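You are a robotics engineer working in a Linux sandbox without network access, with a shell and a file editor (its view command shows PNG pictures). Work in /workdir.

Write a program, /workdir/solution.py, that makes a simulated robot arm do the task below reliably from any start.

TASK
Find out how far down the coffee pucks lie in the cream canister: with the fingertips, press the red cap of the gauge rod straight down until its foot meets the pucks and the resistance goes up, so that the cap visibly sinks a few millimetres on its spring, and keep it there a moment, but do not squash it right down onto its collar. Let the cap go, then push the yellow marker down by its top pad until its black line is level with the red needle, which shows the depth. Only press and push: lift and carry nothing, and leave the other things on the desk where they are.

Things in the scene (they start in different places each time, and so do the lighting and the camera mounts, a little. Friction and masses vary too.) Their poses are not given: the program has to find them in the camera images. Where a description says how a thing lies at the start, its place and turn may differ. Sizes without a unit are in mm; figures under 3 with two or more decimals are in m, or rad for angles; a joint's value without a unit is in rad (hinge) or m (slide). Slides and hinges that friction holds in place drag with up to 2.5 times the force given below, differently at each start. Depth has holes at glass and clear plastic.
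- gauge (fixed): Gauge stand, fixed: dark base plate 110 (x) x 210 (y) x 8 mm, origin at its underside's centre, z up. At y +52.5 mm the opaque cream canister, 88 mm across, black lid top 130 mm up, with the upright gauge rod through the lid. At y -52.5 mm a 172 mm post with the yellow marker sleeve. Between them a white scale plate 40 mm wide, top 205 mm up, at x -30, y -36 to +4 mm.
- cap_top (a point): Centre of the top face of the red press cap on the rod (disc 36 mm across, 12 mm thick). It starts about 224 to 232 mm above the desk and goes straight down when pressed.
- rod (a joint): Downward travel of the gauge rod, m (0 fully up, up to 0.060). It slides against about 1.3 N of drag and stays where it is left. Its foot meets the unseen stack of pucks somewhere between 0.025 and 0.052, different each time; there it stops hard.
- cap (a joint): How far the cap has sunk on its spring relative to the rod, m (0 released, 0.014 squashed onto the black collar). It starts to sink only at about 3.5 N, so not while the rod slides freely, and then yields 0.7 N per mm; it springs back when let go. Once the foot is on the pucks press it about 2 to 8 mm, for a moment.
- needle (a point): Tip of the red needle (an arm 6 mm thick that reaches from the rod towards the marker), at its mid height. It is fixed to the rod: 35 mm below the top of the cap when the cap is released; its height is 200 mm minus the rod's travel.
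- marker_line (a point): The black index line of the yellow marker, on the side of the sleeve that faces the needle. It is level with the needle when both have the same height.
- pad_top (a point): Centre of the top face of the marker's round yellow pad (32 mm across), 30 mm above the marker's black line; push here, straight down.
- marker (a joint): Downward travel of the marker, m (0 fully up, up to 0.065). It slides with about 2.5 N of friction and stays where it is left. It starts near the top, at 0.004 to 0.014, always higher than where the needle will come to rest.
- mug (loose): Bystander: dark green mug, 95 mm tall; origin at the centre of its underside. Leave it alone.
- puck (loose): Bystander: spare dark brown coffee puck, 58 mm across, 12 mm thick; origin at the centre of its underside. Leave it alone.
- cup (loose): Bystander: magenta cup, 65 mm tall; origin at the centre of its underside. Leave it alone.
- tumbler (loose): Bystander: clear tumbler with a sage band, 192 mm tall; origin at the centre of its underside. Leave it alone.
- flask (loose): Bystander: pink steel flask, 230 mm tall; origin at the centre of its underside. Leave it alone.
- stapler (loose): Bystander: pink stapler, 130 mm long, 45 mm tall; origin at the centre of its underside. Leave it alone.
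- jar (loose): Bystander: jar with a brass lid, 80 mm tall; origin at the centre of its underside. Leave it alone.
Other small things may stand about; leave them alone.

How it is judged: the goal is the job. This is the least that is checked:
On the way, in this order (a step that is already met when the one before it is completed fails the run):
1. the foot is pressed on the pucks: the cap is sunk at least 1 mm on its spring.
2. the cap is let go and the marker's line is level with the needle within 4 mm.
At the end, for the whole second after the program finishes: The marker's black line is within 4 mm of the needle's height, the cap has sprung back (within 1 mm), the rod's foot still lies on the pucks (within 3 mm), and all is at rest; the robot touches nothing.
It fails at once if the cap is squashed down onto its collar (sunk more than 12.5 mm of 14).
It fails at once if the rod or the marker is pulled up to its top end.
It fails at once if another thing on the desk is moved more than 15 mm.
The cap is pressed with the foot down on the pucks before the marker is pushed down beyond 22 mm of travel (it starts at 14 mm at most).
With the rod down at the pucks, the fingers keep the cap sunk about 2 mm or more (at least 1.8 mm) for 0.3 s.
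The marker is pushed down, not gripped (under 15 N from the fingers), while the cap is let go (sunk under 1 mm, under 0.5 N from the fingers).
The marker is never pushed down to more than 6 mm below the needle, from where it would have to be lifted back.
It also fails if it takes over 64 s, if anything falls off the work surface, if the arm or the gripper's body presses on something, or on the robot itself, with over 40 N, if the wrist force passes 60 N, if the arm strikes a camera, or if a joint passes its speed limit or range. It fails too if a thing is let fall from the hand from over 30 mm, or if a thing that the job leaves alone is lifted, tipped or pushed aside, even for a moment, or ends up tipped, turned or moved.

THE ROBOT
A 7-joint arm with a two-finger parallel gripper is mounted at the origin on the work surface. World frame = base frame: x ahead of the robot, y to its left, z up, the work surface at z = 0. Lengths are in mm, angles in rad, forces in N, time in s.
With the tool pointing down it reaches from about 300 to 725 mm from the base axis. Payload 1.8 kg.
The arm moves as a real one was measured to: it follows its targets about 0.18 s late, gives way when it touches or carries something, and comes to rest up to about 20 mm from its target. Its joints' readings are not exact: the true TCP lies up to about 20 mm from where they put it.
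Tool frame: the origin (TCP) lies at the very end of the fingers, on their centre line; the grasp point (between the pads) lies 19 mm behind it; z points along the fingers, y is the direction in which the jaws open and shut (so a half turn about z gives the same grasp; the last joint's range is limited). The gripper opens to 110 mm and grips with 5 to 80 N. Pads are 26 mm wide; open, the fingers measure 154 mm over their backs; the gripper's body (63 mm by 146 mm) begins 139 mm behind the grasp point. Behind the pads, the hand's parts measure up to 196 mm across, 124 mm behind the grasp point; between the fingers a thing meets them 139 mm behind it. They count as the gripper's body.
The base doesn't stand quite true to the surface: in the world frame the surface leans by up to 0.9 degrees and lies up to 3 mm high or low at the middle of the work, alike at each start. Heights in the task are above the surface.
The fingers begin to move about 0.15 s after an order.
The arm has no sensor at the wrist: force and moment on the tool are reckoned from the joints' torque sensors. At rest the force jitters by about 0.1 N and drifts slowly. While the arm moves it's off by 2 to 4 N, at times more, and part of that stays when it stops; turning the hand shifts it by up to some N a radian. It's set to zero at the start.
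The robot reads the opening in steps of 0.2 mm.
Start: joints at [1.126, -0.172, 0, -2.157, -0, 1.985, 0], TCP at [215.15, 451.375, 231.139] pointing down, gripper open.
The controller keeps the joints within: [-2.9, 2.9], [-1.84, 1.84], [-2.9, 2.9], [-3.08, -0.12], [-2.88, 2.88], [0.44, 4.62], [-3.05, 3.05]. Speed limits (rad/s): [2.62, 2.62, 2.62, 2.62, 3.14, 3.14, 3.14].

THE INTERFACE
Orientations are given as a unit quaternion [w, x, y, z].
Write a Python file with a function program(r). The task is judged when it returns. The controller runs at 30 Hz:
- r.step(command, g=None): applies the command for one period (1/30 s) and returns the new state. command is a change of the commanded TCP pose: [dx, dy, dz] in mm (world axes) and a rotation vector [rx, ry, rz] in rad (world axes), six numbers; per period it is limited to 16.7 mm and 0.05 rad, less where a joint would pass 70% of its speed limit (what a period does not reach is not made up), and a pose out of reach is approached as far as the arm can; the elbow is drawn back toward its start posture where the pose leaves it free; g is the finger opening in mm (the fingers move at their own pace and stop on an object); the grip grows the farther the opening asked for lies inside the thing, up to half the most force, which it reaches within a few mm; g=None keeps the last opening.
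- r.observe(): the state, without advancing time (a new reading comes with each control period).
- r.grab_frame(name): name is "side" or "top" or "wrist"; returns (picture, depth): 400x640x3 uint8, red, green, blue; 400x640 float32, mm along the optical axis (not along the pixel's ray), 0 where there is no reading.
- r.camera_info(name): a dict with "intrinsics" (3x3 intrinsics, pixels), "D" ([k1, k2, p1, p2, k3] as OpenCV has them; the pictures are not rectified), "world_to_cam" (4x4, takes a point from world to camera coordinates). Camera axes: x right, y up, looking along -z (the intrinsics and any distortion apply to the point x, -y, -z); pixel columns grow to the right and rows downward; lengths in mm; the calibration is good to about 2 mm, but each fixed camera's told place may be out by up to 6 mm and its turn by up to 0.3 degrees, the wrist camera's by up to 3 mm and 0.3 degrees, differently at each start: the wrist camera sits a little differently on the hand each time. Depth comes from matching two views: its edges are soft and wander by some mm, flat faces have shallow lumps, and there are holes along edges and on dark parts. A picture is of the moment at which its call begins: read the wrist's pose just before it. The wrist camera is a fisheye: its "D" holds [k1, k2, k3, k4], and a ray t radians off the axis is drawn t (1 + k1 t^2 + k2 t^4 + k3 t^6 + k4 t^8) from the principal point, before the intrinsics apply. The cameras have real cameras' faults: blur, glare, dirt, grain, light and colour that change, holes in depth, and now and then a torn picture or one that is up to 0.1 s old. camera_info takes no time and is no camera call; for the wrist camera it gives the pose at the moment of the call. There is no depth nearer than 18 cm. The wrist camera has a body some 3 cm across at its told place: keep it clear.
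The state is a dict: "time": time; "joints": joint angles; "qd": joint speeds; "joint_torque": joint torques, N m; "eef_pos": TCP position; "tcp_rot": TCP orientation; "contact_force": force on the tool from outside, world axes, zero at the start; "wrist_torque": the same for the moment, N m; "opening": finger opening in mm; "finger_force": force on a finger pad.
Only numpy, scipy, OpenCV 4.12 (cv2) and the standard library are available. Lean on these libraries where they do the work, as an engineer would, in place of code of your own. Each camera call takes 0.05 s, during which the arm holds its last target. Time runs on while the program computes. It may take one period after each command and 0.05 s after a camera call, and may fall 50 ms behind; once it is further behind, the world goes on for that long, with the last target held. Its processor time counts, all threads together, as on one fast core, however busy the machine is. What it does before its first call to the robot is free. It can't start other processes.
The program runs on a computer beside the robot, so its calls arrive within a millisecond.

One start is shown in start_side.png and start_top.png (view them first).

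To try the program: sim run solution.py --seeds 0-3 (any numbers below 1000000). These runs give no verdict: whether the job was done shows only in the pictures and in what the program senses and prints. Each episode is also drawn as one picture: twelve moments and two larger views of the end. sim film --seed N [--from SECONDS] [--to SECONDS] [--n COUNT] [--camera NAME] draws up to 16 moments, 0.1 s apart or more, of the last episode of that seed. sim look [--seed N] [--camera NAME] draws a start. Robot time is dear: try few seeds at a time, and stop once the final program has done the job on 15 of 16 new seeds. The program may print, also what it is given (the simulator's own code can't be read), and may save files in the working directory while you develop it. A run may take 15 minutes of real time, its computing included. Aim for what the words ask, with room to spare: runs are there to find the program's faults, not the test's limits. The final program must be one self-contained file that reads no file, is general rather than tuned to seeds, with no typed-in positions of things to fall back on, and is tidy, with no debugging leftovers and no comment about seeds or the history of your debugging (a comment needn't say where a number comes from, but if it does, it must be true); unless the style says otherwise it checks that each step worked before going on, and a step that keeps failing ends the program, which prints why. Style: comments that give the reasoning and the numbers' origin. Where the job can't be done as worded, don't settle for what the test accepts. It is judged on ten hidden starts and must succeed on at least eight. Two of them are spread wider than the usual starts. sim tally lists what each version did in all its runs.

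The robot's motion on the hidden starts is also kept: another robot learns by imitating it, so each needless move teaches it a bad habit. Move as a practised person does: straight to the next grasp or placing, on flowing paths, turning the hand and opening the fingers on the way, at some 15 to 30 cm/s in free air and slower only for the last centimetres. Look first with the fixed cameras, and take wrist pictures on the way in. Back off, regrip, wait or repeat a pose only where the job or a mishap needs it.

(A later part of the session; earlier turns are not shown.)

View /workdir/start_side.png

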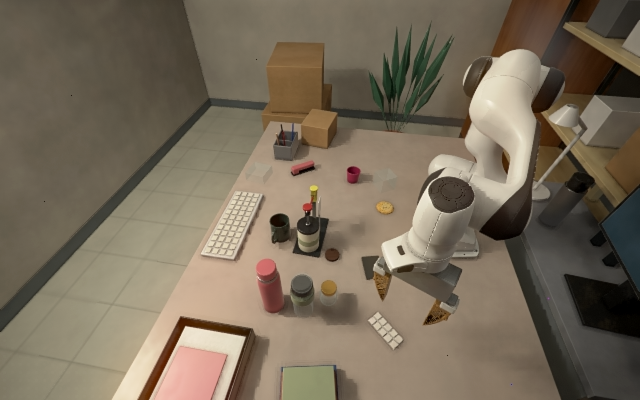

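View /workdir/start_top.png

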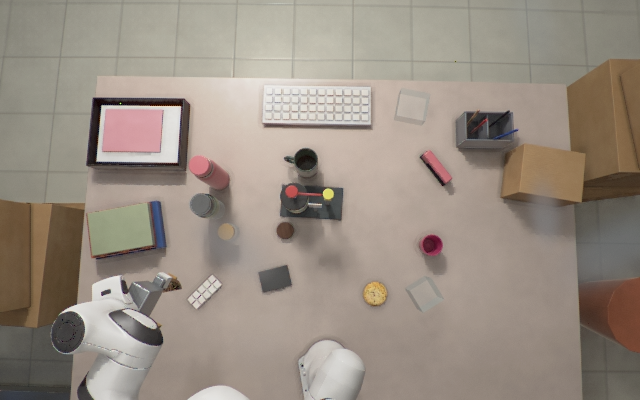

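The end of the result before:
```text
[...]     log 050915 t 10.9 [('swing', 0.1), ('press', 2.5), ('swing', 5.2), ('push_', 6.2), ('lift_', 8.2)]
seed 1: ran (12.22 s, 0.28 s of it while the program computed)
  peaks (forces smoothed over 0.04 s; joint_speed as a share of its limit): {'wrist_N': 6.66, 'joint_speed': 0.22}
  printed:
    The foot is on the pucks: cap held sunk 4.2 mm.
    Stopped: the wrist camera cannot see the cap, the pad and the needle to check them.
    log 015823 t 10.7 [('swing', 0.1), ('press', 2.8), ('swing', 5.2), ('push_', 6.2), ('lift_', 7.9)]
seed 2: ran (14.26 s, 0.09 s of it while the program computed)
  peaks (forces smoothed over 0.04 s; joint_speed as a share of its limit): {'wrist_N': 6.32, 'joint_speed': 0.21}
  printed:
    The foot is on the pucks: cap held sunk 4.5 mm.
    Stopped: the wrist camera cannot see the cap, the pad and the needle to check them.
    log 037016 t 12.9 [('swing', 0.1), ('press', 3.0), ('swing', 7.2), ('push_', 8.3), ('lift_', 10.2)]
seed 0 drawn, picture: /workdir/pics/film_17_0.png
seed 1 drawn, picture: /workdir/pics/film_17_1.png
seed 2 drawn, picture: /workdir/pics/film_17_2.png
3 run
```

```bash
cd /workdir; cat > an.py <<'E'
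import pickle,sys,numpy as np,glob,cv2
np.set_printoptions(precision=1,suppress=True,linewidth=200)
def load(tag):
    d='data/run_'+tag; log,ev,looks=pickle.load(open(d+'/log.pkl','rb'))
    fr=[]
    for i in range(len(glob.glob(d+'/fr*'))): fr+=pickle.load(open(d+'/fr%d.pkl'%i,'rb'))
    return log,ev,looks,fr
def dv(z,a,b):
    c=cv2.applyColorMap(np.clip((z-a)/(b-a)*255,0,255).astype('u1'),cv2.COLORMAP_TURBO);c[z==0]=0;return c
if __name__=='__main__':
    log,ev,looks,fr=load(sys.argv[1]);print(ev)
    T=np.array([o['time'] for o,c in log]);P=np.array([o['eef_pos'] for o,c in log]);C=np.cumsum([c[:3] for o,c in log],0)+P[0];F=np.array([o['contact_force'] for o,c in log])
    V=np.gradient(P,T,axis=0)
    for t,cap,pad,desk,sg,tg,nd in looks:
        i=np.argmin(abs(T-t));print('%.2f'%t,'p',P[i]-[0,0,desk],'v %3.0f'%np.linalg.norm(V[i]),'c-p',C[i]-P[i],'cap',cap,'pad',pad,'desk %.1f'%desk,np.array(sg),'tg %.1f Fz %.1f'%(tg,F[i,2]))
E
python3 an.py 037016; python3 - <<'E'
from an import *
rows=[]
for t in ('050915','015823','037016'):
    fr=load(t)[3];im,z=fr[-1][3];sl=np.s_[120:300,120:450]
    rows.append(np.hstack([cv2.resize(x,None,fx=2,fy=2,interpolation=0) for x in (im[sl][...,::-1],dv(z[sl],200,380))]))
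cv2.imwrite('pics/w.png',np.vstack(rows))
E
```

View /workdir/pics/w.png

```text
[('swing', 0.05), ('press_cap', 3.0167), ('swing', 7.25), ('push_marker', 8.2667), ('lift_off', 10.1667)]
1.88 p [382.1  98.9 320.9] v 276 c-p [ 23.4 -47.3  -2.4] cap [488.1 -99.3 228.6] pad [ 446. -189.  228.] desk 5.4 [  1.9 196.  124.9] tg 32.0 Fz -0.3
2.00 p [391.2  69.4 318.4] v 243 c-p [ 29.1 -46.3   0.1] cap [488.1 -99.7 228.5] pad [ 446. -189.  228.] desk 5.4 [  2.  196.1 122.3] tg 32.0 Fz -0.0
2.12 p [400.9  44.7 315.9] v 233 c-p [ 35.4 -49.   -0.8] cap [ 488.1 -100.   228.5] pad [ 450.1 -198.2  229.4] desk 5.5 [  2.1 196.4 119.4] tg 32.0 Fz -0.7
2.23 p [414.   20.3 314.3] v 251 c-p [ 38.7 -51.5  -5. ] cap [ 487.9 -100.2  228.5] pad [ 449.9 -198.9  229.4] desk 5.5 [  2.2 196.5 117.7] tg 32.0 Fz 0.5
2.35 p [429.7  -4.3 311.1] v 261 c-p [ 39.2 -53.3 -10. ] cap [ 487.6 -100.4  228.6] pad [ 449.7 -199.6  229.5] desk 5.6 [  2.4 196.3 114.6] tg 32.0 Fz 1.0
2.47 p [446.4 -30.3 305. ] v 285 c-p [ 37.5 -52.5 -16.6] cap [ 487.3 -101.1  228.6] pad [ 449.3 -199.8  229.5] desk 5.7 [  2.5 196.3 108.4] tg 32.0 Fz -1.3
2.58 p [462.9 -58.5 295.6] v 299 c-p [ 33.3 -46.  -27.3] cap [ 486.7 -101.9  228.6] pad [ 448.9 -199.9  229.5] desk 5.8 [  2.6 196.2  98.9] tg 32.0 Fz -0.9
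2.70 p [477.9 -85.6 281.2] v 285 c-p [ 24.4 -30.  -32.7] cap [ 485.7 -102.7  228.6] pad [ 448.4 -200.2  229.5] desk 6.0 [  2.7 196.3  84.4] tg 32.0 Fz 2.1
2.82 p [ 489.3 -106.2  261.1] v 237 c-p [ 13.1 -11.  -21.8] cap [ 485.7 -102.7  228.6] pad [ 447.8 -200.3  229.5] desk 6.2 [  2.8 196.2  64.3] tg 32.0 Fz 0.1
2.93 p [ 495.2 -117.7  242.8] v 138 c-p [ 6.   2.2 -8.7] cap [ 485.7 -102.7  228.6] pad [ 447.7 -201.2  229.5] desk 6.5 [  2.9 196.3  46. ] tg 32.0 Fz -2.9
3.05 p [ 497.8 -120.   232.7] v  51 c-p [1.1 8.3 1.8] cap [ 485.7 -102.7  228.6] pad [ 447.2 -201.3  229.5] desk 6.8 [  3.  196.2  36. ] tg 32.0 Fz -2.0
3.17 p [ 498.1 -117.4  230.2] v  30 c-p [-2.   9.7  4. ] cap [ 485.7 -102.7  228.6] pad [ 446.5 -201.3  229.5] desk 7.1 [  3.2 196.2  34. ] tg 32.0 Fz -1.0
3.28 p [ 498.9 -114.1  230.7] v  29 c-p [-5.7  9.7  3.4] cap [ 485.7 -102.7  228.6] pad [ 446.5 -201.3  229.5] desk 7.1 [  3.3 196.2  34.5] tg 32.0 Fz -0.3
3.40 p [ 498.3 -110.9  231. ] v  30 c-p [-8.2  9.   3.1] cap [ 485.7 -102.7  228.6] pad [ 446.5 -201.3  229.5] desk 7.1 [  3.4 196.3  34.8] tg 32.0 Fz -0.0
3.52 p [ 496.1 -107.8  231. ] v  33 c-p [-8.8  7.7  3.1] cap [ 485.7 -102.7  228.6] pad [ 446.4 -201.2  229.5] desk 7.1 [  3.5 196.3  34.7] tg 32.0 Fz 0.3
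3.63 p [ 493.1 -105.4  231.1] v  32 c-p [-8.   6.4  3. ] cap [ 485.7 -102.7  228.6] pad [ 446.7 -201.2  229.5] desk 7.1 [  3.6 196.3  34.8] tg 32.0 Fz 1.0
3.75 p [ 490.1 -103.7  231.4] v  28 c-p [-6.6  5.2  0.8] cap [ 485.7 -102.7  228.6] pad [ 446.7 -201.2  229.5] desk 7.1 [  3.8 196.3  35.1] tg 32.0 Fz 1.1
3.87 p [ 487.2 -102.6  231.2] v  26 c-p [-4.6  4.3 -1.8] cap [ 485.7 -102.7  228.6] pad [ 446.7 -201.3  229.5] desk 7.1 [  3.9 196.3  34.9] tg 32.0 Fz 1.8
3.98 p [ 484.9 -102.1  229.7] v  20 c-p [-2.5  3.7 -3.1] cap [ 485.7 -102.7  228.6] pad [ 446.6 -201.2  229.5] desk 7.0 [  4.  196.4  33.4] tg 32.0 Fz 1.8
4.10 p [ 484.8 -102.2  228.3] v  10 c-p [-2.5  3.8 -4.5] cap [ 485.7 -102.7  228.6] pad [ 446.9 -201.2  229.5] desk 7.0 [  4.1 195.3  33. ] tg 32.0 Fz 3.5
4.22 p [ 484.9 -102.1  226.9] v  15 c-p [-2.5  3.8 -5.9] cap [ 485.7 -102.7  228.6] pad [ 446.6 -201.2  229.5] desk 7.0 [  4.2 194.   33. ] tg 32.0 Fz 4.0
4.33 p [ 484.8 -102.1  224.9] v  19 c-p [-2.4  3.8 -6.6] cap [ 485.7 -102.7  228.6] pad [ 446.6 -200.9  229.5] desk 7.0 [  4.3 191.8  33. ] tg 33.0 Fz 4.1
4.45 p [ 484.8 -102.1  222.5] v  21 c-p [-2.4  3.7 -7. ] cap [ 485.7 -102.7  228.6] pad [ 446.4 -200.8  229.5] desk 7.0 [  4.5 189.5  33. ] tg 33.0 Fz 4.5
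4.57 p [ 484.7 -102.   220.1] v  21 c-p [-2.4  3.7 -7.5] cap [ 485.7 -102.7  228.6] pad [ 446.4 -200.8  229.5] desk 7.0 [  4.6 187.1  33. ] tg 33.0 Fz 5.1
4.68 p [ 484.7 -102.   217.8] v  20 c-p [-2.4  3.7 -8. ] cap [ 485.7 -102.7  228.6] pad [ 446.4 -200.8  229.5] desk 7.0 [  4.7 184.8  32.9] tg 33.0 Fz 4.9
4.80 p [ 484.7 -102.   215.6] v  20 c-p [-2.4  3.7 -8.6] cap [ 485.7 -102.7  228.6] pad [ 446.4 -200.6  229.5] desk 7.1 [  4.8 182.6  33. ] tg 33.0 Fz 4.3
4.92 p [ 484.7 -101.9  213.3] v  19 c-p [-2.3  3.6 -9.2] cap [ 485.7 -102.7  228.6] pad [ 446.5 -200.8  229.5] desk 7.1 [  4.9 180.3  33. ] tg 33.0 Fz 4.2
5.03 p [ 484.7 -101.9  211.1] v  19 c-p [-2.3  3.6 -9.8] cap [ 485.7 -102.7  228.6] pad [ 446.5 -200.8  229.5] desk 7.1 [  5.  178.2  32.9] tg 33.0 Fz 3.4
5.15 p [ 484.7 -101.9  208.9] v  19 c-p [ -2.3   3.5 -10.4] cap [ 485.7 -102.7  228.6] pad [ 446.7 -200.8  229.5] desk 7.1 [  5.2 175.9  33. ] tg 33.0 Fz 3.7
5.27 p [ 484.5 -101.8  206.6] v  20 c-p [ -2.1   3.5 -10.9] cap [ 485.7 -102.7  228.6] pad [ 446.6 -200.8  229.5] desk 7.1 [  5.3 173.7  32.9] tg 33.0 Fz 3.7
5.38 p [ 484.2 -101.6  204.4] v  21 c-p [ -1.8   3.3 -11.5] cap [ 485.7 -102.7  228.6] pad [ 446.6 -200.8  229.5] desk 7.1 [  5.4 171.3  33.1] tg 33.0 Fz 3.7
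5.50 p [ 483.9 -101.5  201.8] v  23 c-p [ -1.6   3.2 -11.7] cap [ 485.7 -102.7  228.6] pad [ 446.5 -200.8  229.5] desk 7.2 [  5.5 168.9  32.8] tg 33.0 Fz 4.0
5.62 p [ 483.9 -101.5  199.1] v  24 c-p [ -1.5   3.1 -11.8] cap [ 485.7 -102.7  228.6] pad [ 446.5 -200.7  229.5] desk 7.2 [  5.6 166.2  32.9] tg 33.0 Fz 3.9
5.73 p [ 483.9 -101.5  196.2] v  24 c-p [ -1.5   3.2 -11.8] cap [ 485.7 -102.7  228.6] pad [ 446.4 -200.7  229.5] desk 7.2 [  5.7 163.2  33. ] tg 33.0 Fz 4.1
5.85 p [ 483.9 -101.5  193.3] v  26 c-p [ -1.6   3.1 -11.6] cap [ 485.7 -102.7  228.6] pad [ 446.4 -200.5  229.5] desk 7.2 [  5.8 160.3  33. ] tg 33.0 Fz 4.4
5.97 p [ 483.9 -101.5  190.4] v  24 c-p [ -1.6   3.1 -11.6] cap [ 485.7 -102.7  228.6] pad [ 446.2 -200.5  229.5] desk 7.2 [  6.  157.5  32.9] tg 33.0 Fz 4.3
6.08 p [ 484.  -101.5  187.9] v  15 c-p [ -1.6   3.1 -11.8] cap [ 485.7 -102.7  228.6] pad [ 446.2 -200.5  229.5] desk 7.2 [  6.1 155.9  31.9] tg 33.0 Fz 5.6
6.20 p [ 484.  -101.5  187. ] v   5 c-p [ -1.7   3.2 -11.7] cap [ 485.7 -102.7  228.6] pad [ 446.2 -200.4  229.5] desk 7.2 [  6.2 155.9  31.1] tg 33.0 Fz 6.5
6.32 p [ 484.  -101.5  186.5] v   3 c-p [ -1.6   3.2 -12.1] cap [ 485.7 -102.7  228.6] pad [ 446.  -200.3  229.5] desk 7.2 [  6.3 155.8  30.7] tg 33.0 Fz 6.5
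6.43 p [ 484.  -101.5  186.3] v   3 c-p [ -1.6   3.2 -12.9] cap [ 485.7 -102.7  228.6] pad [ 446.  -200.3  229.5] desk 7.2 [  6.4 155.8  30.4] tg 33.0 Fz 6.8
6.55 p [ 484.  -101.4  185.9] v   3 c-p [ -1.7   3.1 -13.4] cap [ 485.7 -102.7  228.6] pad [ 446.  -200.3  229.5] desk 7.2 [  6.5 155.8  30. ] tg 33.0 Fz 6.9
6.67 p [ 484.  -101.5  185.5] v   3 c-p [ -1.7   3.2 -13.6] cap [ 485.7 -102.7  228.6] pad [ 446.  -200.3  229.5] desk 7.2 [  6.7 155.9  29.6] tg 33.0 Fz 7.2
6.78 p [ 484.  -101.5  185.2] v   2 c-p [ -1.7   3.1 -13.8] cap [ 485.7 -102.7  228.6] pad [ 446.1 -200.3  229.5] desk 7.2 [  6.8 155.8  29.3] tg 33.0 Fz 7.2
6.90 p [ 484.  -101.5  185. ] v   1 c-p [ -1.7   3.2 -14.1] cap [ 485.7 -102.7  228.6] pad [ 446.1 -200.3  229.5] desk 7.2 [  6.9 155.8  29.2] tg 33.0 Fz 7.4
7.02 p [ 484.  -101.5  184.8] v   2 c-p [ -1.7   3.2 -14.3] cap [ 485.7 -102.7  228.6] pad [ 446.1 -200.2  229.5] desk 7.2 [  7.  155.8  28.9] tg 33.0 Fz 7.8
7.13 p [ 484.  -101.5  184.6] v   2 c-p [ -1.6   3.1 -14.4] cap [ 485.7 -102.7  228.6] pad [ 446.1 -200.2  229.5] desk 7.2 [  7.1 155.8  28.7] tg 33.0 Fz 7.8
7.25 p [ 484.  -101.5  184.4] v   2 c-p [ -1.6   3.2 -14.5] cap [ 485.7 -102.7  228.6] pad [ 446.1 -200.3  229.5] desk 7.2 [  7.2 156.   28.4] tg 33.0 Fz 7.9
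7.37 p [ 484.  -101.5  184.3] v   1 c-p [-1.7  2.9 -5.8] cap [ 485.7 -102.7  228.6] pad [ 446.1 -200.2  229.5] desk 7.2 [  7.4 155.9  28.4] tg 33.0 Fz 8.1
7.48 p [ 484.1 -101.5  184.4] v   6 c-p [-2.6  1.1 13.6] cap [ 485.7 -102.7  228.6] pad [ 446.1 -200.3  229.5] desk 7.2 [  7.5 155.9  28.5] tg 33.0 Fz 7.9
7.60 p [ 484.2 -101.7  187.8] v  59 c-p [-5.9 -7.7 36.9] cap [ 485.7 -102.7  228.6] pad [ 446.1 -200.4  229.5] desk 7.2 [  7.6 156.   31.7] tg 33.0 Fz 4.5
7.72 p [ 482.1 -104.1  198.2] v 141 c-p [-10.9 -24.2  51.2] cap [ 485.7 -102.7  228.6] pad [ 446.1 -200.4  229.5] desk 7.3 [  7.7 155.8  42.2] tg 33.0 Fz -1.5
7.83 p [ 478.5 -113.3  217.9] v 237 c-p [-17.3 -41.2  46.7] cap [ 485.7 -102.7  228.6] pad [ 446.3 -200.4  229.5] desk 7.4 [  7.8 155.8  62.1] tg 33.0 Fz -0.5
7.95 p [ 472.8 -131.7  242.1] v 283 c-p [-22.9 -52.6  24.9] cap [ 485.7 -102.7  228.6] pad [ 446.1 -200.7  229.6] desk 7.4 [  8.  155.7  86.3] tg 33.0 Fz 1.5
8.07 p [ 463.8 -158.2  259.7] v 282 c-p [-20.2 -42.1  -2.4] cap [ 485.6 -103.   228.6] pad [ 446.  -201.1  229.6] desk 7.4 [  8.1 155.8 103.8] tg 33.0 Fz 2.9
8.18 p [ 453.2 -186.7  263.6] v 226 c-p [-11.4 -17.7 -15.2] cap [ 484.8 -103.4  228.5] pad [ 445.7 -201.9  229.6] desk 7.5 [  8.2 155.8 107.6] tg 33.0 Fz 0.6
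8.30 p [ 442.9 -202.3  258.5] v 114 c-p [ -1.9  -3.8 -15.1] cap [ 482.7 -105.8  188.2] pad [ 445.7 -201.9  229.6] desk 7.5 [  8.3 155.9 102.4] tg 33.0 Fz -0.5
8.42 p [ 438.4 -204.4  250.8] v  64 c-p [  3.5  -1.2 -12.6] cap [ 482.  -105.8  188.2] pad [ 445.7 -201.9  229.6] desk 7.7 [  8.4 155.8  94.9] tg 33.0 Fz -0.8
8.53 p [ 438.6 -202.7  243.9] v  56 c-p [ 5.1 -2.3 -9.4] cap [ 481.9 -106.   188.1] pad [ 445.7 -201.9  229.6] desk 7.7 [  8.5 155.9  88. ] tg 33.0 Fz -0.5
8.65 p [ 440.2 -201.2  238.6] v  44 c-p [ 5.1 -3.7 -9.1] cap [ 481.6 -106.2  188.1] pad [ 445.7 -201.9  229.6] desk 7.7 [  8.7 156.   82.6] tg 33.0 Fz -0.5
8.77 p [ 442.  -200.4  234.3] v  40 c-p [  4.5  -4.7 -10.2] cap [ 481.6 -106.   188.1] pad [ 445.7 -201.9  229.6] desk 7.8 [  8.8 156.   78.3] tg 33.0 Fz -1.2
8.88 p [ 443.5 -200.6  229.9] v  34 c-p [  3.6  -4.7 -11. ] cap [ 481.4 -105.8  188.1] pad [ 445.7 -201.9  229.6] desk 7.8 [  8.9 155.8  74. ] tg 33.0 Fz 3.7
9.00 p [ 443.4 -200.7  228.1] v   9 c-p [  3.7  -4.6 -14.5] cap [ 481.4 -105.8  188.1] pad [ 445.7 -201.9  229.6] desk 7.8 [  9.  155.9  72.2] tg 33.0 Fz 4.1
9.12 p [ 443.4 -200.7  226.6] v  23 c-p [  3.7  -4.6 -18.2] cap [ 481.4 -105.7  188.1] pad [ 445.7 -201.9  229.6] desk 7.8 [  9.1 155.8  70.8] tg 33.0 Fz 4.9
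9.23 p [ 443.4 -200.7  223. ] v  37 c-p [  3.7  -4.6 -19.9] cap [ 481.4 -105.7  188.2] pad [ 445.7 -201.9  229.6] desk 7.8 [  9.2 155.8  67.2] tg 33.0 Fz 4.3
9.35 p [ 443.5 -200.7  218. ] v  46 c-p [  3.6  -4.6 -20.1] cap [ 481.3 -105.7  188.2] pad [ 445.7 -201.9  229.6] desk 7.8 [  9.3 155.8  62.3] tg 33.0 Fz 4.8
9.47 p [ 443.5 -200.8  212.6] v  49 c-p [  3.6  -4.6 -19.9] cap [ 481.3 -105.6  188.2] pad [ 445.7 -201.9  229.6] desk 7.8 [  9.5 155.7  56.8] tg 33.0 Fz 5.0
9.58 p [ 443.6 -200.8  206.9] v  48 c-p [  3.5  -4.5 -19.6] cap [ 481.1 -105.4  188.2] pad [ 445.7 -201.9  229.6] desk 7.8 [  9.6 155.7  51.1] tg 33.0 Fz 5.3
9.70 p [ 443.6 -200.8  201.5] v  46 c-p [  3.5  -4.5 -19.4] cap [ 481.1 -105.3  188.2] pad [ 445.7 -201.9  229.6] desk 7.9 [  9.7 155.9  45.5] tg 33.0 Fz 5.9
9.82 p [ 443.6 -200.8  196.1] v  46 c-p [  3.5  -4.5 -18.8] cap [ 481.1 -105.3  188.2] pad [ 445.7 -201.9  229.6] desk 7.9 [  9.8 155.9  40.2] tg 33.0 Fz 5.5
9.93 p [ 443.7 -200.8  191. ] v  42 c-p [  3.4  -4.5 -16.1] cap [ 481.1 -105.1  188.1] pad [ 445.7 -201.9  229.6] desk 7.9 [  9.9 155.9  35. ] tg 33.0 Fz 4.3
10.05 p [ 443.7 -200.8  186.8] v  29 c-p [  3.4  -4.5 -12.8] cap [ 481.  -104.9  188.1] pad [ 445.7 -201.9  229.6] desk 7.9 [ 10.1 155.9  30.8] tg 33.0 Fz 4.7
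10.17 p [ 443.7 -200.8  184.3] v  13 c-p [  3.4  -4.5 -10.5] cap [ 481.2 -104.9  188.1] pad [ 445.7 -201.9  229.6] desk 7.9 [ 10.2 155.9  28.3] tg 33.0 Fz 3.9
10.88 p [ 448.7 -206.9  235.8] v 161 c-p [-1.6  1.6 20.9] cap [ 480.6 -105.8  188.2] pad [ 445.7 -201.9  229.6] desk 7.9 [ 10.9 155.8  79.8] tg 33.0 Fz -0.6
11.00 p [ 449.1 -207.1  250.1] v  78 c-p [-2.   1.8  6.6] cap [ 480.9 -105.9  188.2] pad [ 445.7 -201.9  229.6] desk 8.0 [ 11.  155.8  94.2] tg 33.0 Fz 0.5
11.12 p [ 449.2 -207.2  254.1] v   6 c-p [-2.1  1.9  2.5] cap [ 481.1 -105.9  188.2] pad [ 445.7 -201.9  229.6] desk 8.1 [ 11.1 155.9  98.1] tg 33.0 Fz 0.3
11.23 p [ 448.8 -207.1  254. ] v   2 c-p [-1.7  1.8  2.5] cap [ 481.1 -106.2  188.2] pad [ 445.7 -201.9  229.6] desk 8.1 [ 11.2 155.8  98.1] tg 33.0 Fz -0.7
11.35 p [ 448.6 -207.3  254. ] v   3 c-p [-1.5  1.9  2.5] cap [ 481.2 -106.3  188.2] pad [ 445.7 -201.9  229.6] desk 8.1 [ 11.3 155.8  98.2] tg 33.0 Fz -0.2
11.47 p [ 448.5 -207.4  254. ] v   2 c-p [-1.4  2.1  2.5] cap [ 481.3 -106.4  188.2] pad [ 445.7 -201.9  229.6] desk 8.2 [ 11.5 155.9  98.1] tg 33.0 Fz -0.3
11.58 p [ 448.5 -207.4  254.1] v   2 c-p [-1.4  2.1  2.4] cap [ 481.3 -106.4  188.2] pad [ 445.7 -201.9  229.6] desk 8.2 [ 11.6 155.7  98.3] tg 33.0 Fz -0.4
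11.70 p [ 448.4 -207.4  254.1] v   0 c-p [-1.3  2.1  2.4] cap [ 481.6 -106.4  188.2] pad [ 445.7 -201.9  229.6] desk 8.2 [ 11.7 155.8  98.3] tg 33.0 Fz -0.3
11.82 p [ 448.4 -207.4  254.1] v   1 c-p [-1.3  2.1  2.4] cap [ 481.6 -106.4  188.1] pad [ 445.7 -201.9  229.6] desk 8.2 [ 11.8 155.8  98.3] tg 33.0 Fz -0.2
11.93 p [ 448.4 -207.4  254.1] v   1 c-p [-1.3  2.1  2.3] cap [ 481.6 -106.5  188.1] pad [ 445.7 -201.9  229.6] desk 8.2 [ 11.9 155.9  98.2] tg 33.0 Fz -0.2
12.05 p [ 448.4 -207.4  254.2] v   0 c-p [-1.3  2.1  2.3] cap [ 481.5 -106.4  188.1] pad [ 445.7 -201.9  229.6] desk 8.2 [ 12.1 155.8  98.4] tg 33.0 Fz -0.2
12.17 p [ 448.4 -207.4  254.2] v   1 c-p [-1.3  2.1  2.2] cap [ 481.5 -106.4  188.2] pad [ 445.7 -201.9  229.6] desk 8.2 [ 12.2 155.8  98.4] tg 33.0 Fz -0.3
12.28 p [ 448.4 -207.4  254.2] v   1 c-p [-1.3  2.1  2.2] cap [ 481.4 -106.5  188.2] pad [ 445.7 -201.9  229.6] desk 8.2 [ 12.3 155.6  98.5] tg 33.0 Fz -0.2
12.40 p [ 448.4 -207.4  254.3] v   1 c-p [-1.3  2.1  2.2] cap [ 481.4 -106.5  188.2] pad [ 445.7 -201.9  229.6] desk 8.2 [ 12.4 155.7  98.5] tg 33.0 Fz -0.2
12.52 p [ 448.3 -207.4  254.2] v   1 c-p [-1.2  2.1  2.2] cap [ 481.3 -106.4  188.2] pad [ 445.7 -201.9  229.6] desk 8.2 [ 12.5 155.9  98.4] tg 33.0 Fz -0.2
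12.63 p [ 448.3 -207.4  254.3] v   1 c-p [-1.2  2.1  2.1] cap [ 481.2 -106.5  188.2] pad [ 445.7 -201.9  229.6] desk 8.3 [ 12.6 155.7  98.5] tg 33.0 Fz -0.3
12.75 p [ 448.4 -207.4  254.3] v   1 c-p [-1.3  2.1  2.1] cap [ 481.  -106.5  188.2] pad [ 445.7 -201.9  229.6] desk 8.3 [ 12.8 155.9  98.4] tg 33.0 Fz -0.3
```

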